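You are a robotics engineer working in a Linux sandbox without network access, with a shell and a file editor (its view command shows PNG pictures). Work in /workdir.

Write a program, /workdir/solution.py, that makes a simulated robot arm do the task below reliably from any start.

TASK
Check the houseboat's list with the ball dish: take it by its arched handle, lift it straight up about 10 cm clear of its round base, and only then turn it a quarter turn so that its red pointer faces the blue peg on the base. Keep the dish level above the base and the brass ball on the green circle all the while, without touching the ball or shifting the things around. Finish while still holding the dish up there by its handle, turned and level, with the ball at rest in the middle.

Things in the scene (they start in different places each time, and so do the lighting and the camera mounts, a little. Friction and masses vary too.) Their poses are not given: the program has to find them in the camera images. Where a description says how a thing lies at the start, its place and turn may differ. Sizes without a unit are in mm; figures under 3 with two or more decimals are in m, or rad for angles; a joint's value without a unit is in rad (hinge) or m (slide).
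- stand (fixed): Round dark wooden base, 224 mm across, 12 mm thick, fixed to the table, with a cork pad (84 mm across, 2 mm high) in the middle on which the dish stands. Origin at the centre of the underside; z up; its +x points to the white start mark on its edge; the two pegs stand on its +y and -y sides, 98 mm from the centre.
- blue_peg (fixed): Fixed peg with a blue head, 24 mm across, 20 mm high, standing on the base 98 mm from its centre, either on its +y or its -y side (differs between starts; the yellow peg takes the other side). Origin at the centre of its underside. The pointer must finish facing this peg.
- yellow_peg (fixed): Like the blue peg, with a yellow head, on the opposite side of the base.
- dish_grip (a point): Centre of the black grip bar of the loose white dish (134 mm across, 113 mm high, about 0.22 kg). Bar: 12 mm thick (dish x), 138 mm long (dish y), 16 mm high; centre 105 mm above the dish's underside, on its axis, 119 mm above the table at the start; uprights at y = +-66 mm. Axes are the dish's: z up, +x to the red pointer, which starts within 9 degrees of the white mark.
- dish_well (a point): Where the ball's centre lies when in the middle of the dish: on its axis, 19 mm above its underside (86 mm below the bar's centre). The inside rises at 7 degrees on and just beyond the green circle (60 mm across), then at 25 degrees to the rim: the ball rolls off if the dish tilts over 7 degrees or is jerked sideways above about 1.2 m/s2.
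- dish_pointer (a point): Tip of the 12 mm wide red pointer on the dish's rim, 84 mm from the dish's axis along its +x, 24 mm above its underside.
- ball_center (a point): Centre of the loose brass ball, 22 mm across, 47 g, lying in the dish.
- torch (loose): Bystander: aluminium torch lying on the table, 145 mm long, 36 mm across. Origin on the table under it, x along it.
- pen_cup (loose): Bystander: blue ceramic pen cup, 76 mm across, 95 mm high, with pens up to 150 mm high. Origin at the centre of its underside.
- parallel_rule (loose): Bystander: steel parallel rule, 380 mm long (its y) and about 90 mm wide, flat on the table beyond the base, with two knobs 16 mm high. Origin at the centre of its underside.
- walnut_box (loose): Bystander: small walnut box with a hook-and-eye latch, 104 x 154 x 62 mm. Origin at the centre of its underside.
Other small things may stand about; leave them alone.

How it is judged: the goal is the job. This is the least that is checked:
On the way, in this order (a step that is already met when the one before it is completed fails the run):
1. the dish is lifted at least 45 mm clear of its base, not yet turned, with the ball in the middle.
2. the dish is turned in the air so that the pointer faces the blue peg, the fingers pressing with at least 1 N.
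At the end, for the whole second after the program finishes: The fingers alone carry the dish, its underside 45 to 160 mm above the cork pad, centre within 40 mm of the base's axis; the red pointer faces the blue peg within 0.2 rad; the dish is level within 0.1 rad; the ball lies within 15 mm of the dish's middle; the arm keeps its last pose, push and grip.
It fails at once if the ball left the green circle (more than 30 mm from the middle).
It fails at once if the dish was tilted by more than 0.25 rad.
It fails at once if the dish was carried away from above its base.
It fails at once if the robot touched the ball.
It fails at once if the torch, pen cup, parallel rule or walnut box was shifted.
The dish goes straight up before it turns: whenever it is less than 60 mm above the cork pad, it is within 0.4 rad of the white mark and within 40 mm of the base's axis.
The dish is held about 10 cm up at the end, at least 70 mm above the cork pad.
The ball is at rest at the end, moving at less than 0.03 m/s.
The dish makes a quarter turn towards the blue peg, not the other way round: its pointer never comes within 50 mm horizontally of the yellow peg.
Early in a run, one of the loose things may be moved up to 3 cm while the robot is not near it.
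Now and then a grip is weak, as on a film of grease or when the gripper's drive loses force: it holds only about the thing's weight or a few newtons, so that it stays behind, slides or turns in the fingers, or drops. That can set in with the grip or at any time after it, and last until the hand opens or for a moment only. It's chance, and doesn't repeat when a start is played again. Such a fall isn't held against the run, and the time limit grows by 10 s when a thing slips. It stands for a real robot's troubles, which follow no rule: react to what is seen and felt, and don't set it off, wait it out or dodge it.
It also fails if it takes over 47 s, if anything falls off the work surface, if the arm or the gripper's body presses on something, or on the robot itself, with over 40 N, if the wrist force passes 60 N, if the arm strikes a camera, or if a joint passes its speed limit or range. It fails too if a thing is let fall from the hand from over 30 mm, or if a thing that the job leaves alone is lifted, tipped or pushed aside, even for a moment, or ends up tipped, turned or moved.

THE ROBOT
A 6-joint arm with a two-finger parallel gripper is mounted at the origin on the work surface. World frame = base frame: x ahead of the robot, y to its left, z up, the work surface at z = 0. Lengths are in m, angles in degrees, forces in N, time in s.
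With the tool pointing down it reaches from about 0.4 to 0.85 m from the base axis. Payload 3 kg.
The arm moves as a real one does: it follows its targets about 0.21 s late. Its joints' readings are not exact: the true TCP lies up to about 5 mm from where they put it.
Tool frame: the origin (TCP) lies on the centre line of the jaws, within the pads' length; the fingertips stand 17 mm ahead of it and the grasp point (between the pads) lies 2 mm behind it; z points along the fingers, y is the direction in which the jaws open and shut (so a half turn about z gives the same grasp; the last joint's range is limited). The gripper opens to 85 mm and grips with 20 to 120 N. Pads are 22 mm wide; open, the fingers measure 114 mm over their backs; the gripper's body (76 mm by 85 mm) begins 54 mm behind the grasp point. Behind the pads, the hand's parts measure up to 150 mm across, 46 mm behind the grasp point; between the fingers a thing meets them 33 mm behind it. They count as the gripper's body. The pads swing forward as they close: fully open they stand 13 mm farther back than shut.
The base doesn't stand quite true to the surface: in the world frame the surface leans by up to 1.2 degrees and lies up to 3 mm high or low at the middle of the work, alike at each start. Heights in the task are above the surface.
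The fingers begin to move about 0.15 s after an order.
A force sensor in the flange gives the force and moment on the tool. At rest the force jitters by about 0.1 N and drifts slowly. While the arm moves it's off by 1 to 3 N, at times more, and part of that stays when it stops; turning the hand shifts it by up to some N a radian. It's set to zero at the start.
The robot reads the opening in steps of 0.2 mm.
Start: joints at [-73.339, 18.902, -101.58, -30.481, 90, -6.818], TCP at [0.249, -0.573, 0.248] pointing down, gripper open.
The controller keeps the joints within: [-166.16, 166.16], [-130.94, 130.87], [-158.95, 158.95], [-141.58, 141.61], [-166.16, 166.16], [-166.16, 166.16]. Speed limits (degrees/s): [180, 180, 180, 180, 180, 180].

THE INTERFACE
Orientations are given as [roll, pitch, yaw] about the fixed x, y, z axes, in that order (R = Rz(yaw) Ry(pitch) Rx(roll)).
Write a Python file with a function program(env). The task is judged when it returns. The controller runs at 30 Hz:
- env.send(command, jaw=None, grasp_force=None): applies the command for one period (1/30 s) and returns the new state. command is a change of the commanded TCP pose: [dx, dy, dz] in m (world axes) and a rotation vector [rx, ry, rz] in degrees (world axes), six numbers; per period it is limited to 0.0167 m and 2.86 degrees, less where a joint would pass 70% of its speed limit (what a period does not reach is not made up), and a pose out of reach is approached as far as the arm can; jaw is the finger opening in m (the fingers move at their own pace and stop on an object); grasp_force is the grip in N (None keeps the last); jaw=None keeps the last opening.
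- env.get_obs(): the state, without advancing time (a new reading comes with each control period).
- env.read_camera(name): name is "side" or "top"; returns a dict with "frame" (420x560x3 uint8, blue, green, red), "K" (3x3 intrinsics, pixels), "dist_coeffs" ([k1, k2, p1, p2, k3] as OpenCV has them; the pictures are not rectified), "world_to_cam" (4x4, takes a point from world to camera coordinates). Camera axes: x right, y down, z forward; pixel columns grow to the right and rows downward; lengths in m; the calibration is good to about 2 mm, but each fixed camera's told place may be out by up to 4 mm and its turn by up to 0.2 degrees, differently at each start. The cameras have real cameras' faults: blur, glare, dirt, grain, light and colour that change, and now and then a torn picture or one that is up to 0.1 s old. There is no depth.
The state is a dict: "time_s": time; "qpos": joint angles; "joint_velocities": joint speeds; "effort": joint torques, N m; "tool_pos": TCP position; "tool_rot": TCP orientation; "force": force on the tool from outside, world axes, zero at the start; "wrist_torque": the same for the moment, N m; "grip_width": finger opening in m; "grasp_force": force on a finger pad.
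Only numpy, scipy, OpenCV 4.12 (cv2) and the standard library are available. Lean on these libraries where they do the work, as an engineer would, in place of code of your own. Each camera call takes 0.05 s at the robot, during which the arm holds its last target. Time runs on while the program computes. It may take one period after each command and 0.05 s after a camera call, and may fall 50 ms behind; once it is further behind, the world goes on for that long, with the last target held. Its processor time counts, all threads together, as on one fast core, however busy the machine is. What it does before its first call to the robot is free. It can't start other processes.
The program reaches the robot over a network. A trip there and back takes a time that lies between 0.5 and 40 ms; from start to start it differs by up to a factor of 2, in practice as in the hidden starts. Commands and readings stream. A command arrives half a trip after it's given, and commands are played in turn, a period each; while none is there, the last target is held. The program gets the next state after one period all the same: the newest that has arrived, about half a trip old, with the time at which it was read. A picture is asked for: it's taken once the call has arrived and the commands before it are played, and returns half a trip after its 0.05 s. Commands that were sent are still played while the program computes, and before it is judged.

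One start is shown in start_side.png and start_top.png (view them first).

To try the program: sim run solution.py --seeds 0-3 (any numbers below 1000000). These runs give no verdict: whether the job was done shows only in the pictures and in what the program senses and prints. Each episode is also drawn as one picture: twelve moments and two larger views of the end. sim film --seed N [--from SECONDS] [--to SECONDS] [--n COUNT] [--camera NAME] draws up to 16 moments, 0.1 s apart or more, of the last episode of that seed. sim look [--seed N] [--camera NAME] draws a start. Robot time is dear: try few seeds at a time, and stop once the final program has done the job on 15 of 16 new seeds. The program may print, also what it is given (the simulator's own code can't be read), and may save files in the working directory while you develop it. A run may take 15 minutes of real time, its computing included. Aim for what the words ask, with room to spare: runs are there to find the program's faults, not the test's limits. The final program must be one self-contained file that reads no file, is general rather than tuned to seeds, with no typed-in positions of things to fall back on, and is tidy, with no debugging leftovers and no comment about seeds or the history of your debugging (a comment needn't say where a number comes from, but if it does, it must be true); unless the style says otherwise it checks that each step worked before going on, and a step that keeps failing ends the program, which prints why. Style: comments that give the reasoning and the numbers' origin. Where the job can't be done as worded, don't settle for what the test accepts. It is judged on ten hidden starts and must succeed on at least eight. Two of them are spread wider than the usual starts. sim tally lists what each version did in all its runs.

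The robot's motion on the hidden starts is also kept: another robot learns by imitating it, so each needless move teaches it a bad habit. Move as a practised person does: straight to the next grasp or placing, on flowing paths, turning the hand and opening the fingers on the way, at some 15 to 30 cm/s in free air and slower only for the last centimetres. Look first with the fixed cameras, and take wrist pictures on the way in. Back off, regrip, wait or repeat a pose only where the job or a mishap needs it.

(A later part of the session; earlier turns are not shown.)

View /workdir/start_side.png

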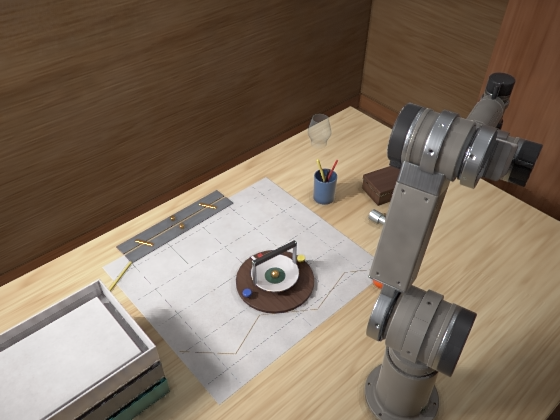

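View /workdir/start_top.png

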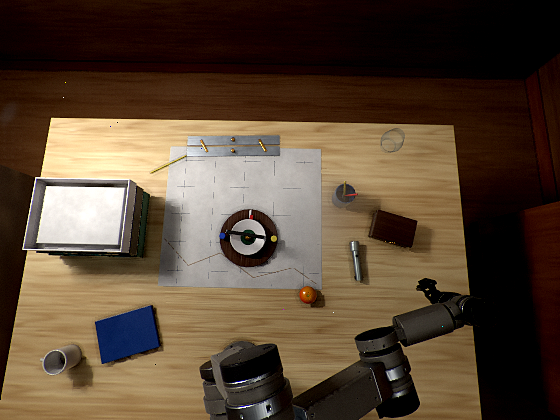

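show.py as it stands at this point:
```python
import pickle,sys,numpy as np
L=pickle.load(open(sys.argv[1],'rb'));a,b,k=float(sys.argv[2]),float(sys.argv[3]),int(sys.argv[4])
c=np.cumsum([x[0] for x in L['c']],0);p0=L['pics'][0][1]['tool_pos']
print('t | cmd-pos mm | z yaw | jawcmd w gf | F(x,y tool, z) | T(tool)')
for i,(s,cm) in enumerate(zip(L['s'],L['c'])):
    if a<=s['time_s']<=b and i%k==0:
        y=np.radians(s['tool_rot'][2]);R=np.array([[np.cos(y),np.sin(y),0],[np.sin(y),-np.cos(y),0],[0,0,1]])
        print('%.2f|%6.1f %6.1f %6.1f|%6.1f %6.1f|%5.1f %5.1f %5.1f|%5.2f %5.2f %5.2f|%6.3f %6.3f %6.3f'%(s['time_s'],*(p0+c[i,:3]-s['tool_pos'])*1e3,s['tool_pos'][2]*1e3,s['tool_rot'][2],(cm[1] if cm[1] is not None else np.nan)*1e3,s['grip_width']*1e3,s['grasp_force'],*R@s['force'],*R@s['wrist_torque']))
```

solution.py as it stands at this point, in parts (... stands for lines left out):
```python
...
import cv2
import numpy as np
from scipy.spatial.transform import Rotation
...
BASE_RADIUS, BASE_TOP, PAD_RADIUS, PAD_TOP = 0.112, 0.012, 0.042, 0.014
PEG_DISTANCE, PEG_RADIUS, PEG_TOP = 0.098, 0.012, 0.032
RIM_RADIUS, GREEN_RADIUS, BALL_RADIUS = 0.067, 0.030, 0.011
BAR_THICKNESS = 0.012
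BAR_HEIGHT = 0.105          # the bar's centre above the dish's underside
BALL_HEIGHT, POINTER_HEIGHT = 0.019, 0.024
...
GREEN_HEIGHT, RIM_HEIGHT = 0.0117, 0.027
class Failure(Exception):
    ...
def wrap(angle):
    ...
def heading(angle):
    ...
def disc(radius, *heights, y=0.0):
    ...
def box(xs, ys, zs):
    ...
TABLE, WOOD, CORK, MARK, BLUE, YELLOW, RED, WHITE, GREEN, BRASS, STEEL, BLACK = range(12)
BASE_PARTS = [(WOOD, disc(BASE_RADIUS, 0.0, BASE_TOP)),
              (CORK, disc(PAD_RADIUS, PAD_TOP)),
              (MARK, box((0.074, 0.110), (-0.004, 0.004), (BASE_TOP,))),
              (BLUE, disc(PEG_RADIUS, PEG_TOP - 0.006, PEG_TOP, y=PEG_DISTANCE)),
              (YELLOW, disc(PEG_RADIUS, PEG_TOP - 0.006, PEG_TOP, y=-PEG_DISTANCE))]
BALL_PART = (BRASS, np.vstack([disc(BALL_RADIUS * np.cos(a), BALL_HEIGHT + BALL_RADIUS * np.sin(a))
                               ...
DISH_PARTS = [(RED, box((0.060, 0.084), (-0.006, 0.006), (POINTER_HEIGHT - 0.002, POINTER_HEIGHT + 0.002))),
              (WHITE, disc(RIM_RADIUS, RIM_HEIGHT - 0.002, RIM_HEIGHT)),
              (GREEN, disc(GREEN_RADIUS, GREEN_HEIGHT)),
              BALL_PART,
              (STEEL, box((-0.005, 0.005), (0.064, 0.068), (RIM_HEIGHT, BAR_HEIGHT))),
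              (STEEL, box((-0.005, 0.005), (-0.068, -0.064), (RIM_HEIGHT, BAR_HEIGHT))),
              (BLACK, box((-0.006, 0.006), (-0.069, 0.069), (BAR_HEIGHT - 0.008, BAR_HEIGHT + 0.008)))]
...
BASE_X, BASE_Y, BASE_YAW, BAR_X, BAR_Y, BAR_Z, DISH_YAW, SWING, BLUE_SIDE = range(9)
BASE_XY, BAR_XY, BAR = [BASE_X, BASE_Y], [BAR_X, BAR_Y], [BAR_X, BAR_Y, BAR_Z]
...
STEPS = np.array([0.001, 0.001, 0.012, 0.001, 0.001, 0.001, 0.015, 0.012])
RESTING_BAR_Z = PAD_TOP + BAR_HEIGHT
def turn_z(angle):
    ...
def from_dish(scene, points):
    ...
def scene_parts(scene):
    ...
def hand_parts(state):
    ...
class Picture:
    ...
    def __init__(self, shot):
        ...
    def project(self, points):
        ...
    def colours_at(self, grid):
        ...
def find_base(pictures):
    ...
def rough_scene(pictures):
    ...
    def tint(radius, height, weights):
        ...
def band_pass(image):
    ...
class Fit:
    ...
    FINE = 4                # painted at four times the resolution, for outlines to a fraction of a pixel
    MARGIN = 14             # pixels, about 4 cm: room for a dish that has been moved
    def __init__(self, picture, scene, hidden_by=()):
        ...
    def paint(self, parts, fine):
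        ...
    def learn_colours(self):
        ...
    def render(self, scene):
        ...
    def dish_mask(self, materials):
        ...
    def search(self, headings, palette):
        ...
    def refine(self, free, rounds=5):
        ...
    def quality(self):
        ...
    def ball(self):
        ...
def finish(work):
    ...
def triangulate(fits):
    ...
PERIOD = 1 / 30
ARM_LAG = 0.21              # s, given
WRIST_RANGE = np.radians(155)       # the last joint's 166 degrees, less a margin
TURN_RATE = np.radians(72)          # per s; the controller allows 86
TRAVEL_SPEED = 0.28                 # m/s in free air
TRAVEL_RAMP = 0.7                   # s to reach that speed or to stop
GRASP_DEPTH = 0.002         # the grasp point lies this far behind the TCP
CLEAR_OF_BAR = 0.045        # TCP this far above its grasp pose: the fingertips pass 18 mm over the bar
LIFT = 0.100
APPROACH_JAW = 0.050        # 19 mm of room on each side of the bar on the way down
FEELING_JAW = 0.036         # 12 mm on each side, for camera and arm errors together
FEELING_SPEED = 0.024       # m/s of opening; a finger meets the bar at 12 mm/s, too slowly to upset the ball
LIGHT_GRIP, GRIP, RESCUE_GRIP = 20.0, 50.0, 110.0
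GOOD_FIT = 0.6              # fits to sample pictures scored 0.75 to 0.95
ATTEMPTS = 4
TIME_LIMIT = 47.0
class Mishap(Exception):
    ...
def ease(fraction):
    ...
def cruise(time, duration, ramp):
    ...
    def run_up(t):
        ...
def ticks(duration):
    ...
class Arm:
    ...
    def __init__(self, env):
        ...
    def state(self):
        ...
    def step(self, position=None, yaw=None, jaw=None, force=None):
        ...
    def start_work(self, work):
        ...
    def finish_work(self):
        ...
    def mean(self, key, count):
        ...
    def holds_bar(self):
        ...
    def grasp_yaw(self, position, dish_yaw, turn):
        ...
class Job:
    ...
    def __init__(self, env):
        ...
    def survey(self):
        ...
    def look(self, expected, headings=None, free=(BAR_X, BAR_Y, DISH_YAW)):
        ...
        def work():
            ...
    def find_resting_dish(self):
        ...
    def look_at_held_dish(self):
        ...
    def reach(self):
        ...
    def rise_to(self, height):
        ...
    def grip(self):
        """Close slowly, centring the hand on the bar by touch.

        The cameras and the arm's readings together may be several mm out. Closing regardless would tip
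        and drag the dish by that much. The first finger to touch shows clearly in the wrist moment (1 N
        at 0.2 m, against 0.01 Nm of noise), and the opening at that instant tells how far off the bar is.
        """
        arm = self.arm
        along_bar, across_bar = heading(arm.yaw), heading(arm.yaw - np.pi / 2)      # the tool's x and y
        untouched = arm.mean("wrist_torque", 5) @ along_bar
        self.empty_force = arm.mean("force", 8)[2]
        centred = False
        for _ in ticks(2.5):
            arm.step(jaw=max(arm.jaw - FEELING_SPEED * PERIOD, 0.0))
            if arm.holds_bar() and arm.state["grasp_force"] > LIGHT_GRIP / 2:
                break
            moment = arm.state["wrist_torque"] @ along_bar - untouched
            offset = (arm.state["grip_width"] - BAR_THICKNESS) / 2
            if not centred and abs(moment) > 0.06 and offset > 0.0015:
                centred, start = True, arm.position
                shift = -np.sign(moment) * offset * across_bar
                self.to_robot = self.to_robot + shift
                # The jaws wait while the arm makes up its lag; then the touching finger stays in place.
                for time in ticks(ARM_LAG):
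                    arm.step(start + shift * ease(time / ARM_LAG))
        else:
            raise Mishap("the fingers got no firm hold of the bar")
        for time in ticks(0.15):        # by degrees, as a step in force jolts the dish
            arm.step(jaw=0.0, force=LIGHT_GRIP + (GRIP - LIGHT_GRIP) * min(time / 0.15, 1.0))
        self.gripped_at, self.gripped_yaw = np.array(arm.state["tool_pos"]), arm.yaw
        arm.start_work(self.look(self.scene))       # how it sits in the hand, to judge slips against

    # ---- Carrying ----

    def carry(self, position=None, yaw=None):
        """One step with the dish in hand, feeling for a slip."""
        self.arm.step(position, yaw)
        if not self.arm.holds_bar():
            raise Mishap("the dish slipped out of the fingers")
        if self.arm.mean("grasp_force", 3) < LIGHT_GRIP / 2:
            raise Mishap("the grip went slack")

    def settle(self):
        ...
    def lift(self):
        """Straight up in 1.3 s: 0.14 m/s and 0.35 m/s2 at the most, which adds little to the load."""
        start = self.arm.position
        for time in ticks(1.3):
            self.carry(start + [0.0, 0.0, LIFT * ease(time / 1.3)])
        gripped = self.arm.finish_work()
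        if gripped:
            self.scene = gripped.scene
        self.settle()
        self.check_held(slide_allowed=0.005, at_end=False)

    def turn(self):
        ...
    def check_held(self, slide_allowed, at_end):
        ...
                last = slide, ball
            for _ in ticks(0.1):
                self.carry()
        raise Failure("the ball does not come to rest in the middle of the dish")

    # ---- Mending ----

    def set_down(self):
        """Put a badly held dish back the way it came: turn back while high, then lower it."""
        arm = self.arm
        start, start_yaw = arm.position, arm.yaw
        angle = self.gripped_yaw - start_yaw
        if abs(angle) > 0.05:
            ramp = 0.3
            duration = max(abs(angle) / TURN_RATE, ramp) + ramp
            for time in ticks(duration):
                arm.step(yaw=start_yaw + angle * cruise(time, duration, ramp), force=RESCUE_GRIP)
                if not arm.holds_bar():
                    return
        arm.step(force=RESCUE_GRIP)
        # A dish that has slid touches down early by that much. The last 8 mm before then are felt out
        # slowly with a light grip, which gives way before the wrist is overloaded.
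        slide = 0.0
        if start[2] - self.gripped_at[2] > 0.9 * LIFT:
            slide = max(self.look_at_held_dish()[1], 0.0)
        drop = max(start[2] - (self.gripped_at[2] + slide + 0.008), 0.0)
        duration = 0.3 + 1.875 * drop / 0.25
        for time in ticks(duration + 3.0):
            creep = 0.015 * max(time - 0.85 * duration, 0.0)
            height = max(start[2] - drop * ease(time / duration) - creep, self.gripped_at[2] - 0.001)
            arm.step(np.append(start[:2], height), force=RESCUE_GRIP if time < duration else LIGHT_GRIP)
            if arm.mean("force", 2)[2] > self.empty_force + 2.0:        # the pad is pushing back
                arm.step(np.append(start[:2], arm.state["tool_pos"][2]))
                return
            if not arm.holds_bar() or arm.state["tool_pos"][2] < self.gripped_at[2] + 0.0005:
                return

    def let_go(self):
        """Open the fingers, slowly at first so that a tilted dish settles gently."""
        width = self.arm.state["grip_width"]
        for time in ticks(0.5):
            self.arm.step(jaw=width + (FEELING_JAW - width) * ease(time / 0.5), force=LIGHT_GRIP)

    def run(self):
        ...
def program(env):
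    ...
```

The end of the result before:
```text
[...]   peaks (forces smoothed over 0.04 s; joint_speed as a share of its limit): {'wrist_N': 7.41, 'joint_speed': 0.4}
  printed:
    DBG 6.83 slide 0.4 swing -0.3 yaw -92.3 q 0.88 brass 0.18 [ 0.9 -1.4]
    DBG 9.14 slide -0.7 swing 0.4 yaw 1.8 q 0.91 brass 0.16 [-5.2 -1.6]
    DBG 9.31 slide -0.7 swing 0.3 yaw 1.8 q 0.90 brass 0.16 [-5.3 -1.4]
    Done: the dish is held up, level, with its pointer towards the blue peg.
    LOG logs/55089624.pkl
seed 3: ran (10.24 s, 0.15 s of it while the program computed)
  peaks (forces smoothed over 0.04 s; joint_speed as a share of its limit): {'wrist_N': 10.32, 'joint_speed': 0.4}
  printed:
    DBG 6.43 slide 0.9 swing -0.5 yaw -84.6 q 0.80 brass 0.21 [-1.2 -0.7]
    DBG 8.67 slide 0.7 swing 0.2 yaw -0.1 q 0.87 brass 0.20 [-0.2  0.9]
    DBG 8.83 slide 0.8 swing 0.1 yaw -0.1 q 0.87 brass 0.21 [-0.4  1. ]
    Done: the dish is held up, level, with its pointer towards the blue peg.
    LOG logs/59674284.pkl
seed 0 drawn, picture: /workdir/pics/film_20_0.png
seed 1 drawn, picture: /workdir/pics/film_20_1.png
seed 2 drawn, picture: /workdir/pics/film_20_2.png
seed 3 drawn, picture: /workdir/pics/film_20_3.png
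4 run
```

```bash
cd /workdir; python3 show.py logs/61094261.pkl 3.8 6.2 1; python3 show.py logs/59674284.pkl 3.4 5.6 1
```

View /workdir/pics/film_20_3.png

```text
t | cmd-pos mm | z yaw | jawcmd w gf | F(x,y tool, z) | T(tool)
3.83|  -1.5    0.2  -13.2| 128.7   39.8| 36.0  36.6   0.0|-14.42  1.02  0.11|-0.009 -0.499  0.131
3.86|  -1.4    0.1  -11.0| 126.5   39.8| 36.0  36.1   0.0|-14.76  0.71  0.17|-0.008 -0.507  0.138
3.89|  -1.3    0.1   -9.0| 124.5   39.8| 35.2  36.1   0.0|-14.29  0.67 -0.58|-0.012 -0.483  0.133
3.92|  -1.2    0.1   -7.4| 122.9   39.8| 34.4  36.1   0.0|-14.76 -0.06 -0.38| 0.006 -0.495  0.141
3.96|  -1.0    0.1   -6.0| 121.5   39.8| 33.6  36.1   0.0|-14.59  0.29 -0.01|-0.004 -0.500  0.138
3.99|  -0.9    0.0   -4.9| 120.4   39.8| 32.8  36.1   0.0|-14.25 -0.17  0.46|-0.003 -0.506  0.134
4.03|  -0.7   -0.0   -4.0| 119.5   39.8| 32.0  35.6   0.0|-14.34 -0.09  0.12| 0.002 -0.491  0.146
4.06|  -0.7   -0.0   -3.3| 118.8   39.8| 31.2  34.9   0.0|-14.37  0.33  0.51| 0.006 -0.487  0.138
4.09|  -0.6   -0.0   -2.7| 118.2   39.8| 30.4  34.1   0.0|-14.36  0.26  0.07|-0.010 -0.492  0.141
4.12|  -0.5   -0.1   -2.3| 117.8   39.8| 29.6  33.2   0.0|-14.74  0.90  0.11|-0.024 -0.489  0.130
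4.16|  -0.4   -0.1   -1.9| 117.4   39.8| 28.8  32.6   0.0|-14.88  1.12  0.16|-0.017 -0.490  0.135
4.19|  -0.4   -0.1   -1.7| 117.2   39.8| 28.0  31.7   0.0|-14.70  0.57  0.11|-0.007 -0.489  0.135
4.22|  -0.3   -0.1   -1.5| 117.0   39.8| 27.2  30.9   0.0|-14.40  0.91  0.27|-0.008 -0.474  0.129
4.26|  -0.3   -0.1   -1.3| 116.8   39.8| 26.4  30.1   0.0|-14.25  1.16  0.20|-0.025 -0.484  0.131
4.29|  -0.3   -0.1   -1.2| 116.6   39.8| 25.6  29.2   0.0|-14.45  0.47 -0.04|-0.030 -0.473  0.142
4.33|  -0.3   -0.1   -1.0| 116.5   39.8| 24.8  28.6   0.0|-14.56  0.54 -0.33|-0.022 -0.488  0.137
4.36|  -0.2   -0.1   -0.9| 116.4   39.8| 24.0  27.7   0.0|-14.35  0.57 -0.27|-0.024 -0.484  0.140
4.39|  -0.2   -0.1   -0.9| 116.4   39.8| 23.2  26.9   0.0|-14.59  0.67 -0.12|-0.021 -0.487  0.140
4.42|  -0.2   -0.1   -0.8| 116.3   39.8| 22.4  26.1   0.0|-14.53  0.47 -0.07|-0.018 -0.487  0.136
4.46|  -0.2   -0.1   -0.8| 116.3   39.8| 21.6  25.2   0.0|-14.48  0.66 -0.02|-0.021 -0.488  0.140
4.49|  -0.2   -0.1   -0.7| 116.2   39.8| 20.8  24.5   0.0|-14.52  0.41 -0.34|-0.024 -0.490  0.139
4.53|  -0.2   -0.1   -0.7| 116.2   39.8| 20.0  23.7   0.0|-14.34  0.39  0.05|-0.027 -0.486  0.138
4.56|  -0.2   -0.1   -0.7| 116.2   39.8| 19.2  22.9   0.0|-14.16  0.63 -0.06|-0.020 -0.484  0.138
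4.59|  -0.2   -0.1   -0.7| 116.1   39.8| 18.4  22.0   0.5|-14.38  1.82  0.39|-0.229 -0.491  0.121
4.62|  -0.1   -0.2   -0.7| 116.2   39.8| 18.4  21.4   0.5|-14.70  1.81  0.76|-0.226 -0.443  0.136
4.66|   0.4   -0.8   -0.7| 116.2   39.8| 18.4  20.5   0.5|-14.57  1.53  0.45|-0.200 -0.450  0.132
4.69|   1.3   -1.9   -0.7| 116.2   39.8| 18.4  19.7   0.4|-14.63  1.33  0.68|-0.176 -0.470  0.135
4.72|   2.2   -3.0   -0.7| 116.2   39.8| 18.4  18.9   0.5|-14.31  1.54  0.48|-0.194 -0.458  0.135
4.76|   2.8   -3.7   -0.7| 116.2   39.8| 18.4  18.5   0.2|-14.41  0.91  0.20|-0.086 -0.428  0.140
4.79|   3.1   -4.0   -0.4| 115.9   39.8| 18.4  18.4   0.5|-14.76  1.52  0.79|-0.194 -0.465  0.136
4.83|   3.2   -4.0    0.0| 115.5   39.9| 18.4  18.4   0.6|-14.50  1.61  0.81|-0.237 -0.462  0.127
4.86|   3.3   -4.0    0.4| 115.1   40.0| 17.6  18.4   0.5|-14.59  1.88  0.77|-0.221 -0.446  0.130
4.89|   3.5   -4.1    0.9| 114.6   40.0| 16.8  18.4   0.4|-14.37  1.50  0.63|-0.187 -0.474  0.134
4.92|   3.5   -4.1    1.1| 114.4   40.0| 16.0  18.4   0.4|-14.93  0.91  0.07|-0.151 -0.517  0.129
4.96|   3.0   -4.0    0.9| 114.6   40.1| 15.2  18.4   0.0|-14.74  0.17 -0.15|-0.005 -0.506  0.143
4.99|   2.4   -3.6    0.6| 114.9   40.1| 14.4  18.0   0.0|-14.51  0.92  0.06|-0.016 -0.496  0.149
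5.03|   1.8   -3.1    0.3| 115.2   40.1| 13.6  17.4   0.0|-14.73  0.33 -0.30|-0.017 -0.485  0.135
5.06|   1.2   -2.6   -0.1| 115.6   40.0| 12.8  16.5   0.0|-14.74  0.73 -0.48|-0.027 -0.490  0.129
5.09|   0.8   -2.2   -0.4| 115.9   40.0| 12.0  15.7   0.0|-14.71  0.19 -0.52|-0.016 -0.492  0.137
5.12|   0.4   -1.8   -0.6| 116.1   40.0| 11.2  14.9   0.0|-15.37 -0.01 -0.04|-0.023 -0.490  0.153
5.16|   0.3   -1.5   -0.6| 116.1   39.9| 10.4  14.0   0.3|-15.65 -0.12 -0.38| 0.049 -0.498  0.134
5.19|   0.4   -1.2   -0.5| 116.0   39.9|  9.6  13.4   0.4|-15.06 -0.54  0.63| 0.155 -0.486  0.139
5.22|   0.3   -1.0   -0.5| 116.0   39.9|  8.8  12.5   0.3|-14.74 -0.40  0.52| 0.117 -0.504  0.142
5.26|   0.2   -0.8   -0.5| 116.0   39.9|  8.0  11.9  11.6|-15.24 -0.26  2.32| 0.018 -0.516  0.159
5.29|   0.0   -0.6   -0.6| 116.1   39.9|  0.0  11.5  27.6|-14.51 -0.18  1.50| 0.029 -0.428  0.145
5.33|  -0.0   -0.4   -0.7| 116.2   39.8|  0.0  11.5  33.3|-14.18 -1.08  1.87| 0.219 -0.408  0.148
5.36|  -0.1   -0.3   -0.7| 116.2   39.8|  0.0  11.4  40.5|-14.20 -2.13  3.90| 0.402 -0.397  0.157
5.39|  -0.2   -0.2   -0.7| 116.2   39.8|  0.0  11.2  46.4|-14.18 -1.65  2.89| 0.279 -0.380  0.147
5.42|  -0.2   -0.2   -0.7| 116.2   39.8|  0.0  11.2  49.0|-14.19 -1.80  3.65| 0.362 -0.359  0.149
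5.53|  -0.2    0.0   -0.7| 116.2   39.8|  0.0  11.2  49.1|-14.20 -1.51  3.92| 0.339 -0.320  0.156
5.56|  -0.2    0.0   -0.6| 116.2   39.8|  0.0  11.2  49.1|-13.85 -1.77  4.36| 0.381 -0.310  0.151
5.59|  -0.2    0.1   -0.3| 116.2   39.8|  0.0  11.2  49.2|-14.17 -2.52  4.62| 0.457 -0.296  0.153
5.62|  -0.2    0.1    0.2| 116.2   39.8|  0.0  11.2  49.3|-13.77 -2.71  5.37| 0.491 -0.289  0.159
5.66|  -0.2    0.1    1.0| 116.2   39.8|  0.0  11.2  49.4|-13.60 -2.41  5.83| 0.516 -0.287  0.159
5.69|  -0.2    0.1    2.1| 116.2   39.8|  0.0  11.2  49.5|-14.00 -2.78  7.21| 0.536 -0.296  0.163
5.72|  -0.3    0.1    3.6| 116.2   39.8|  0.0  11.2  49.9|-13.89 -3.14  9.96| 0.615 -0.300  0.163
5.76|  -0.3    0.1    5.5| 116.1   39.8|  0.0  11.2  50.6|-13.92 -4.39 14.24| 0.845 -0.310  0.159
5.79|  -0.4    0.1    7.8| 116.1   39.8|  0.0  11.2  51.6|-14.39 -5.98 21.57| 1.169 -0.375  0.159
5.83|  -0.4    0.1   10.4| 116.2   39.8|  0.0  11.2  50.7|-13.72 -3.98 15.39| 0.778 -0.254  0.158
5.86|   0.1    0.0   13.3| 116.2   39.8|  0.0  11.2  49.0|-11.85  0.50  3.39|-0.202  0.126  0.180
5.89|   0.8   -0.1   16.5| 116.4   39.8|  0.0  11.2  48.6|-14.60  1.63 -1.23|-0.308 -0.375  0.144
5.92|   1.4   -0.2   19.4| 117.1   39.8|  0.0  11.2  48.7|-14.42  0.44 -3.57| 0.039 -0.546  0.137
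5.96|   1.7   -0.3   21.8| 118.7   39.8|  0.0  11.2  48.7|-14.45  0.39 -4.05| 0.004 -0.521  0.143
5.99|   1.6   -0.3   23.5| 121.2   39.8|  0.0  11.2  48.7|-13.48  0.07 -3.74|-0.001 -0.492  0.143
6.03|   1.3   -0.2   24.8| 124.2   39.8|  0.0  11.2  48.7|-14.37  0.02 -2.74|-0.022 -0.499  0.145
6.06|   1.1   -0.2   26.2| 127.4   39.8|  0.0  11.2  48.7|-14.05  0.77 -3.44|-0.061 -0.467  0.140
6.09|   0.9   -0.1   27.5| 130.8   39.8|  0.0  11.2  48.7|-13.97  0.64 -3.90|-0.056 -0.471  0.140
6.12|   0.8   -0.1   28.8| 134.3   39.8|  0.0  11.2  48.7|-14.63  0.36 -3.51|-0.065 -0.498  0.141
6.16|   0.8   -0.1   29.9| 138.0   39.8|  0.0  11.2  48.7|-14.95  0.03 -3.27|-0.044 -0.498  0.146
6.19|   0.7   -0.1   30.8| 141.9   39.8|  0.0  11.2  48.7|-15.33  1.09 -3.45|-0.052 -0.501  0.146
t | cmd-pos mm | z yaw | jawcmd w gf | F(x,y tool, z) | T(tool)
3.40|  -1.7    0.8  -17.2| 134.0  -76.1| 36.0  38.4   0.0| 0.86  0.51 -0.78|-0.009  0.016  0.005
3.43|  -1.6    0.7  -14.6| 131.3  -76.1| 36.0  36.9   0.0| 0.26  0.73  0.19| 0.001  0.000  0.001
3.47|  -1.6    0.7  -12.2| 128.8  -76.1| 36.0  36.1   0.0| 0.26  0.10 -0.48| 0.017 -0.003  0.002
3.50|  -1.4    0.6  -10.0| 126.6  -76.1| 35.2  36.1   0.0| 0.90  0.21 -0.43| 0.008  0.009  0.000
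3.53|  -1.2    0.6   -8.1| 124.7  -76.1| 34.4  36.1   0.0| 0.27  0.11 -0.34| 0.006 -0.003 -0.004
3.57|  -1.0    0.5   -6.5| 123.2  -76.1| 33.6  36.1   0.0| 0.01  0.51  0.12| 0.002 -0.008  0.002
3.60|  -0.9    0.4   -5.3| 121.9  -76.1| 32.8  36.1   0.0| 0.15  0.42 -0.22| 0.002 -0.006  0.001
3.63|  -0.8    0.4   -4.3| 121.0  -76.1| 32.0  35.6   0.0| 0.88 -0.17 -1.00|-0.004  0.001  0.005
3.67|  -0.7    0.3   -3.5| 120.2  -76.1| 31.2  34.9   0.0| 0.50  0.38 -0.22|-0.003  0.007 -0.002
3.70|  -0.6    0.3   -2.9| 119.6  -76.1| 30.4  34.1   0.0| 0.56  0.29 -0.52| 0.002  0.009 -0.006
3.73|  -0.5    0.3   -2.4| 119.1  -76.1| 29.6  33.2   0.0| 0.54 -0.02  0.01| 0.005 -0.008  0.000
3.77|  -0.5    0.3   -2.1| 118.7  -76.1| 28.8  32.6   0.0| 0.31 -0.44 -0.12| 0.002 -0.006 -0.001
3.80|  -0.4    0.2   -1.8| 118.4  -76.1| 28.0  31.7   0.0| 0.26 -0.25 -0.19| 0.005  0.001  0.001
3.83|  -0.4    0.2   -1.5| 118.2  -76.1| 27.2  30.9   0.0| 0.22 -0.18 -0.19|-0.003 -0.001 -0.004
3.87|  -0.3    0.2   -1.3| 118.0  -76.1| 26.4  30.1   0.0| 0.01  0.34 -0.05| 0.007  0.006 -0.002
3.90|  -0.3    0.2   -1.2| 117.8  -76.1| 25.6  29.2   0.0| 0.31 -0.06  0.09| 0.007 -0.001  0.004
3.93|  -0.3    0.2   -1.1| 117.7  -76.1| 24.8  28.6   0.0| 0.14 -0.23  0.02| 0.004  0.000 -0.002
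3.97|  -0.2    0.2   -1.0| 117.6  -76.1| 24.0  27.7   0.0|-0.16 -0.11 -0.18| 0.014  0.003  0.006
4.00|  -0.2    0.2   -0.9| 117.5  -76.1| 23.2  26.9   0.0| 0.12 -0.22  0.00| 0.006 -0.001  0.007
4.03|  -0.2    0.2   -0.8| 117.5  -76.1| 22.4  26.1   0.0| 0.42 -0.14 -0.11|-0.003 -0.003 -0.009
4.07|  -0.2    0.1   -0.8| 117.4  -76.1| 21.6  25.2   0.0| 0.39 -0.22 -0.13|-0.006 -0.000 -0.000
4.10|  -0.2    0.1   -0.7| 117.4  -76.1| 20.8  24.5   0.0|-0.03  0.20  0.04| 0.006  0.004 -0.003
4.13|  -0.2    0.1   -0.7| 117.4  -76.1| 20.0  23.7   0.0| 0.33 -0.07  0.01| 0.008  0.003 -0.005
4.17|  -0.2    0.1   -0.7| 117.3  -76.1| 19.2  22.9   0.0| 0.18  0.01  0.20| 0.003  0.000 -0.003
4.20|  -0.2    0.1   -0.6| 117.3  -76.1| 18.4  22.0   0.0| 0.47 -0.23  0.13| 0.009  0.002 -0.006
4.23|  -0.2    0.1   -0.6| 117.3  -76.1| 17.6  21.4   0.0| 0.21  0.11  0.25| 0.008 -0.002 -0.004
4.27|  -0.2    0.1   -0.6| 117.3  -76.1| 16.8  20.5   0.0|-0.01 -0.46 -0.02| 0.005 -0.002  0.000
4.30|  -0.1    0.1   -0.6| 117.3  -76.1| 16.0  19.7   0.0| 0.09 -0.15  0.28| 0.008  0.002  0.002
4.33|  -0.1    0.1   -0.6| 117.3  -76.1| 15.2  18.9   0.0| 0.09  0.44 -0.13|-0.004 -0.002 -0.004
4.37|  -0.1    0.1   -0.6| 117.3  -76.1| 14.4  18.0   0.0| 0.20  0.04  0.03| 0.006  0.001 -0.001
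4.40|  -0.1    0.1   -0.6| 117.2  -76.1| 13.6  17.4   0.0| 0.22 -0.06  0.27| 0.005  0.003 -0.009
4.43|  -0.1    0.1   -0.6| 117.2  -76.1| 12.8  16.5   0.0| 0.44  0.20  0.12| 0.006 -0.011  0.005
4.47|  -0.1    0.1   -0.6| 117.2  -76.1| 12.0  15.7   0.0| 0.02  0.09 -0.07| 0.010  0.003 -0.004
4.50|  -0.1    0.1   -0.6| 117.2  -76.1| 11.2  14.9   0.0| 0.25  0.26  0.02|-0.001  0.004  0.000
4.53|  -0.1    0.1   -0.6| 117.2  -76.1| 10.4  14.0   0.4|-0.10 -0.45  0.69| 0.156 -0.040 -0.007
4.57|  -0.2    0.1   -0.6| 117.3  -76.1|  9.6  13.4   0.4|-0.60 -0.96  1.08| 0.165 -0.076 -0.011
4.60|  -0.2    0.1   -0.6| 117.3  -76.1|  8.8  12.5   0.2|-0.02 -0.44  0.16| 0.073 -0.085  0.006
4.63|  -0.2    0.1   -0.6| 117.3  -76.1|  8.0  11.9  11.1|-0.63  0.16  3.22| 0.116 -0.107  0.025
4.67|  -0.2    0.1   -0.7| 117.3  -76.1|  0.0  11.5  27.4|-0.62 -0.03  4.85| 0.037 -0.155  0.022
4.70|  -0.2    0.1   -0.7| 117.3  -76.1|  0.0  11.5  33.1|-1.38  0.83  7.64|-0.029 -0.232  0.028
4.73|  -0.2    0.2   -0.7| 117.4  -76.1|  0.0  11.4  40.3|-1.30  1.28  8.77|-0.085 -0.259  0.025
4.77|  -0.2    0.2   -0.7| 117.3  -76.1|  0.0  11.2  46.4|-1.38  1.20  9.92|-0.139 -0.285  0.022
4.80|  -0.2    0.1   -0.7| 117.3  -76.1|  0.0  11.2  48.8|-1.28  1.46 10.11|-0.144 -0.295  0.034
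4.90|  -0.2    0.1   -0.7| 117.3  -76.1|  0.0  11.2  48.8|-1.29  1.63 10.14|-0.148 -0.299  0.024
4.93|  -0.2    0.1   -0.6| 117.4  -76.1|  0.0  11.2  48.8|-1.39  1.35  9.99|-0.140 -0.290  0.031
4.97|  -0.2    0.2   -0.3| 117.4  -76.1|  0.0  11.2  48.8|-1.51  1.28 10.19|-0.146 -0.300  0.025
5.00|  -0.2    0.2    0.2| 117.3  -76.1|  0.0  11.2  48.8|-1.51  1.46  9.72|-0.143 -0.296  0.031
5.03|  -0.2    0.2    1.0| 117.4  -76.1|  0.0  11.2  48.8|-1.50  1.19  9.96|-0.146 -0.285  0.029
5.07|  -0.2    0.1    2.2| 117.3  -76.1|  0.0  11.2  48.8|-1.23  1.20 10.22|-0.148 -0.294  0.030
5.10|  -0.2    0.2    3.6| 117.4  -76.1|  0.0  11.2  48.8|-1.38  1.18 10.20|-0.154 -0.284  0.033
5.13|  -0.2    0.1    5.5| 117.4  -76.1|  0.0  11.2  48.8|-1.15  1.25 10.08|-0.145 -0.305  0.032
5.17|  -0.2    0.2    7.7| 117.3  -76.1|  0.0  11.2  48.8|-1.45  1.31  9.78|-0.145 -0.294  0.034
5.20|  -0.2    0.2   10.3| 117.4  -76.1|  0.0  11.2  48.8|-1.16  1.11  9.71|-0.130 -0.290  0.031
5.23|  -0.1    0.1   13.1| 117.6  -76.1|  0.0  11.2  48.7| 0.91 -0.06 -2.47|-0.013  0.058  0.003
5.27|   0.4   -0.1   16.1| 117.9  -76.1|  0.0  11.2  48.7| 0.67 -0.66 -3.68| 0.045  0.022 -0.002
5.30|   1.1   -0.3   18.9| 118.7  -76.1|  0.0  11.2  48.7| 0.59 -0.31 -3.86| 0.013  0.008  0.000
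5.33|   1.8   -0.6   21.5| 120.1  -76.1|  0.0  11.2  48.7| 0.50 -0.63 -3.48| 0.009  0.003  0.010
5.37|   2.5   -0.9   23.9| 121.9  -76.1|  0.0  11.2  48.7| 0.73 -0.91 -3.03| 0.026  0.026  0.005
5.40|   3.0   -1.1   26.0| 124.2  -76.1|  0.0  11.2  48.7|-0.07  0.10 -3.75|-0.025 -0.053 -0.000
5.43|   2.9   -1.1   27.4| 127.3  -76.1|  0.0  11.2  48.7| 0.17 -0.22 -3.07| 0.000 -0.009  0.004
5.47|   2.6   -1.0   28.6| 130.9  -76.1|  0.0  11.2  48.7| 0.01  0.15 -3.85| 0.020  0.016 -0.001
5.50|   2.4   -0.9   29.6| 134.6  -76.1|  0.0  11.2  48.7| 0.80  0.25 -4.05| 0.029  0.023  0.001
5.53|   2.3   -0.8   30.7| 138.4  -76.1|  0.0  11.2  48.7| 0.09 -0.22 -3.62| 0.025  0.023 -0.001
5.57|   2.2   -0.8   31.5| 142.3  -76.1|  0.0  11.2  48.7| 0.50 -0.71 -3.13| 0.013 -0.003  0.005
5.60|   2.2   -0.8   32.1| 146.5  -76.1|  0.0  11.2  48.7| 0.68 -0.07 -3.59| 0.007  0.007 -0.001
```

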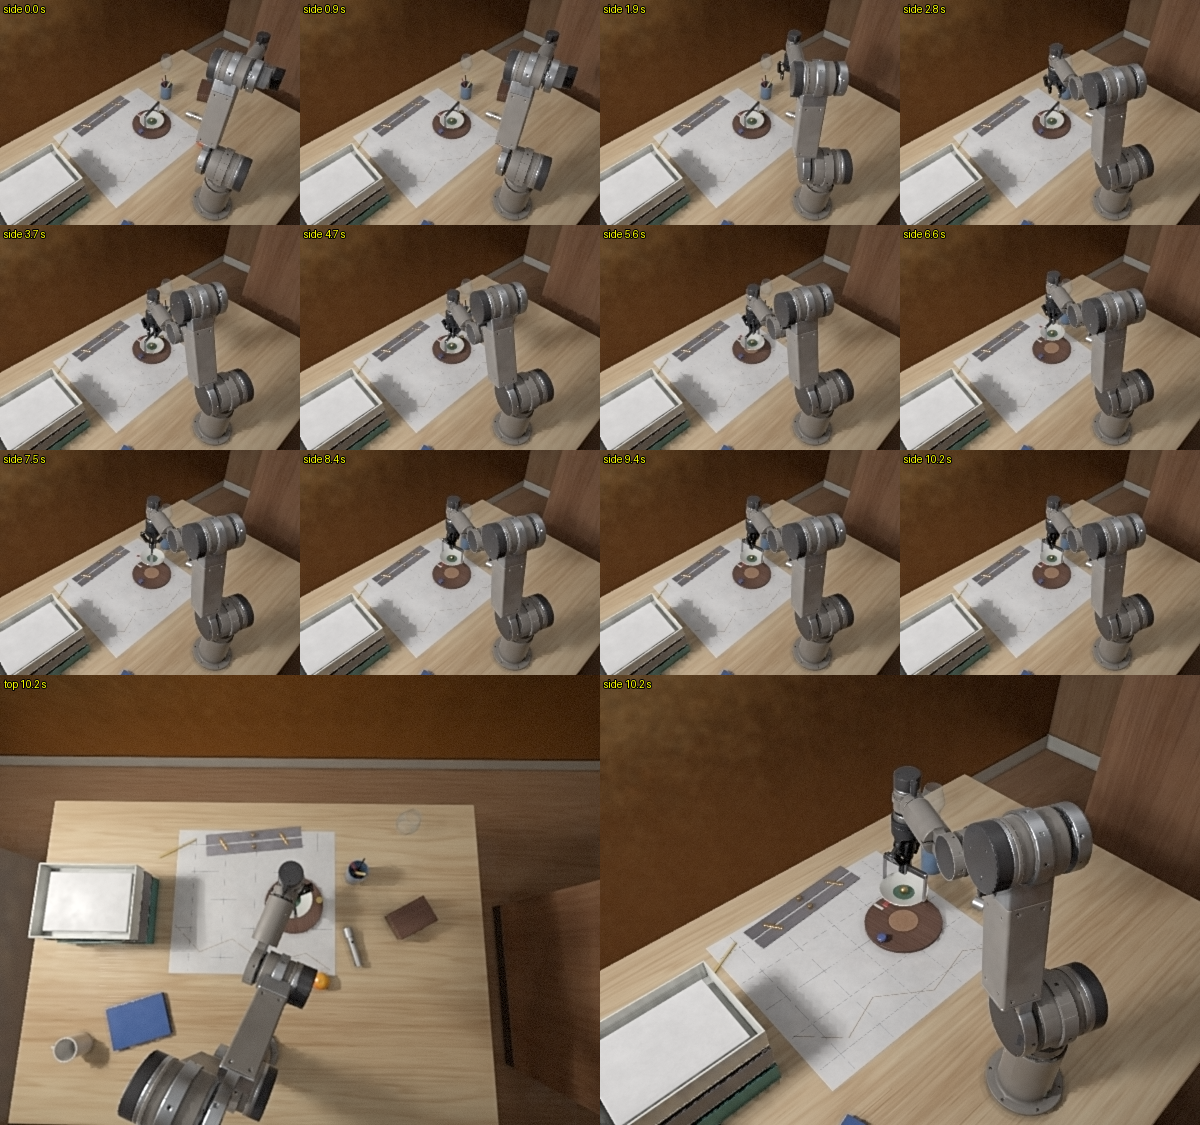

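```bash
cd /workdir; python3 - <<'E'
s=open('solution.py').read()
def rep(a,b):
    global s
    assert s.count(a)==1,a
    s=s.replace(a,b)
rep('''            offset = (arm.state["grip_width"] - BAR_THICKNESS) / 2
''','''            # The finger goes on to the opening already ordered. The dish may slide with it or tip and
            # come back, so the bar is taken to end up half way.
            offset = ((arm.state["grip_width"] + arm.jaw) / 2 - BAR_THICKNESS) / 2
''')
rep('''                # The jaws wait while the arm makes up its lag; then the touching finger stays in place.
                for time in ticks(ARM_LAG):
                    arm.step(start + shift * ease(time / ARM_LAG))
''','''                for time in ticks(0.1 + ARM_LAG):       # the jaws wait for the arm
                    arm.step(start + shift * ease(time / 0.1))
''')
rep('''        for time in ticks(0.15):        # by degrees, as a step in force jolts the dish
            arm.step(jaw=0.0, force=LIGHT_GRIP + (GRIP - LIGHT_GRIP) * min(time / 0.15, 1.0))
''','''        for _ in ticks(0.1):        # a picture may be 0.1 s old
            arm.step(jaw=0.0)
''')
rep('''    def carry(self, position=None, yaw=None):''','''    def carry(self, position=None, yaw=None, force=None):''')
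rep("self.arm.step(position, yaw)\n","self.arm.step(position, yaw, force=force)\n")
rep('''            self.carry(start + [0.0, 0.0, LIFT * ease(time / 1.3)])
''','''            # The pads swing forward as they squeeze and would press the dish into the cork, so the
            # grip grows only as the dish comes off it.
            self.carry(start + [0.0, 0.0, LIFT * ease(time / 1.3)],
                       force=np.interp(time, [0.35, 0.55], [LIGHT_GRIP, GRIP]))
''')
a=s.index("    def set_down");b=s.index("    def let_go")
s=s[:a]+'''    def set_down(self):
        """Put a badly held dish back the way it came, squeezing harder: turn back while high, then lower."""
        arm = self.arm
        start, start_yaw = arm.position, arm.yaw
        angle, ramp = self.gripped_yaw - start_yaw, 0.3
        duration = max(abs(angle) / TURN_RATE, ramp) + ramp
        for time in ticks((duration if angle else 0.0) + ARM_LAG + 0.05):
            arm.step(yaw=start_yaw + angle * cruise(time, duration, ramp), force=RESCUE_GRIP)
            if not arm.holds_bar():
                return
        # A dish that has slid touches down early by that much; unseen, it may have slid a pad's half length.
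        fit, slide = self.look_at_held_dish()
        touchdown = self.gripped_at[2] + (max(slide, 0.0) if fit else 0.020)
        floor = touchdown if fit else self.gripped_at[2]
        # The last 4 mm go slowly and with a light grip, which gives way before the wrist is overloaded.
        drop = max(start[2] - touchdown - 0.004, 0.0)
        duration = 0.3 + 1.875 * drop / 0.25
        for time in ticks(duration + 2.5):
            creep = 0.010 * max(time - duration, 0.0)
            height = max(start[2] - drop * ease(time / duration) - creep, min(floor, start[2]))
            near = arm.state["tool_pos"][2] < touchdown + 0.008
            arm.step(np.append(start[:2], height), force=LIGHT_GRIP if near else RESCUE_GRIP)
            if arm.mean("force", 2)[2] > self.empty_force + 2.0:        # the cork is pushing back
                arm.step(np.append(start[:2], arm.state["tool_pos"][2]), force=LIGHT_GRIP)
                return
            if not arm.holds_bar() or arm.state["tool_pos"][2] < floor + 0.001:
                return

'''+s[b:]
open('solution.py','w').write(s)
E
cat solution.py logwrap.py > dev.py; sim run dev.py --seeds 4-11 | grep -v drawn
```

```text
seed 4: ran (11.57 s, 0.32 s of it while the program computed)
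  peaks (forces smoothed over 0.04 s; joint_speed as a share of its limit): {'wrist_N': 5.18, 'joint_speed': 0.4}
  printed:
    DBG 7.50 slide 1.1 swing -1.8 yaw 97.6 q 0.79 brass 0.19 [-1.  -1.2]
    DBG 9.93 slide -1.6 swing -2.1 yaw 1.2 q 0.82 brass 0.17 [3.2 0. ]
    DBG 10.17 slide -1.4 swing -1.8 yaw 1.0 q 0.81 brass 0.17 [ 3.2 -0.3]
    Done: the dish is held up, level, with its pointer towards the blue peg.
    LOG logs/57736818.pkl
seed 5: ran (11.27 s, 0.22 s of it while the program computed)
  peaks (forces smoothed over 0.04 s; joint_speed as a share of its limit): {'wrist_N': 3.17, 'joint_speed': 0.4}
  printed:
    DBG 7.43 slide -0.0 swing -0.1 yaw -84.0 q 0.77 brass 0.18 [-3.5 -1.4]
    DBG 9.60 slide 1.2 swing 1.2 yaw 0.1 q 0.84 brass 0.18 [-0.   1.5]
    DBG 9.82 slide 1.3 swing 1.2 yaw 0.3 q 0.83 brass 0.19 [0.7 2. ]
    Done: the dish is held up, level, with its pointer towards the blue peg.
    LOG logs/83626865.pkl
seed 6: ran (10.51 s, 0.38 s of it while the program computed)
  peaks (forces smoothed over 0.04 s; joint_speed as a share of its limit): {'wrist_N': 3.47, 'joint_speed': 0.4}
  printed:
    DBG 6.59 slide 1.0 swing -0.8 yaw -83.3 q 0.86 brass 0.17 [ 0.4 -0.9]
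    DBG 8.82 slide 1.1 swing -0.6 yaw 0.3 q 0.88 brass 0.15 [-0.4 -1. ]
    DBG 9.04 slide 1.2 swing -0.6 yaw 0.2 q 0.88 brass 0.15 [-0.2 -1.3]
    Done: the dish is held up, level, with its pointer towards the blue peg.
    LOG logs/67357340.pkl
seed 7: ran (11.58 s, 0.38 s of it while the program computed)
  peaks (forces smoothed over 0.04 s; joint_speed as a share of its limit): {'wrist_N': 13.8, 'joint_speed': 0.4}
  printed:
    DBG 7.58 slide 0.3 swing -0.8 yaw 90.0 q 0.76 brass 0.15 [ 0.9 -1.9]
    DBG 9.88 slide 1.0 swing -0.9 yaw -0.1 q 0.86 brass 0.07 [-5.9  1.4]
    DBG 10.10 slide 1.0 swing -0.5 yaw -0.0 q 0.86 brass 0.07 [-5.6  1. ]
    Done: the dish is held up, level, with its pointer towards the blue peg.
    LOG logs/61151096.pkl
seed 8: ran (11.51 s, 0.17 s of it while the program computed)
  peaks (forces smoothed over 0.04 s; joint_speed as a share of its limit): {'wrist_N': 9.68, 'joint_speed': 0.4}
  printed:
    DBG 7.60 slide 1.2 swing -1.0 yaw 96.1 q 0.79 brass 0.17 [-1.2 -1.1]
    DBG 9.94 slide 2.1 swing -1.3 yaw 0.6 q 0.82 brass 0.17 [ 1. -1.]
    DBG 10.10 slide 2.1 swing -1.4 yaw 0.3 q 0.82 brass 0.17 [ 1. -1.]
    Done: the dish is held up, level, with its pointer towards the blue peg.
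    LOG logs/56496658.pkl
seed 9: ran (10.87 s, 0.35 s of it while the program computed)
  peaks (forces smoothed over 0.04 s; joint_speed as a share of its limit): {'wrist_N': 7.81, 'joint_speed': 0.4}
  printed:
    DBG 6.78 slide 0.4 swing 0.1 yaw 100.1 q 0.83 brass 0.09 [-7.1 -0.6]
    DBG 9.21 slide 7.5 swing -1.3 yaw -1.6 q 0.76 brass 0.17 [-1.7 -2. ]
    DBG 9.42 slide 7.6 swing -1.0 yaw -1.2 q 0.76 brass 0.17 [-1.6 -2.3]
    Done: the dish is held up, level, with its pointer towards the blue peg.
    LOG logs/102074703.pkl
seed 10: ran (11.57 s, 0.38 s of it while the program computed)
  peaks (forces smoothed over 0.04 s; joint_speed as a share of its limit): {'wrist_N': 12.4, 'joint_speed': 0.4}
  printed:
    DBG 7.47 slide 0.3 swing -0.7 yaw 96.4 q 0.79 brass 0.19 [ 0.6 -0.5]
    DBG 9.88 slide 1.8 swing -0.8 yaw 0.2 q 0.88 brass 0.12 [6.4 2. ]
    DBG 10.10 slide 1.6 swing -0.8 yaw -0.1 q 0.86 brass 0.13 [6.2 1.7]
    Done: the dish is held up, level, with its pointer towards the blue peg.
    LOG logs/63467972.pkl
seed 11: ran (11.36 s, 0.41 s of it while the program computed)
  peaks (forces smoothed over 0.04 s; joint_speed as a share of its limit): {'wrist_N': 15.97, 'joint_speed': 0.4}
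  printed:
    DBG 7.45 slide 0.3 swing -0.7 yaw 83.7 q 0.80 brass 0.17 [ 0.2 -2.6]
    DBG 9.68 slide -0.4 swing -0.3 yaw 1.8 q 0.82 brass 0.16 [4.2 0.2]
    DBG 9.91 slide -0.3 swing -0.3 yaw 1.4 q 0.80 brass 0.16 [4.3 0.4]
    Done: the dish is held up, level, with its pointer towards the blue peg.
    LOG logs/119927207.pkl
8 run
```

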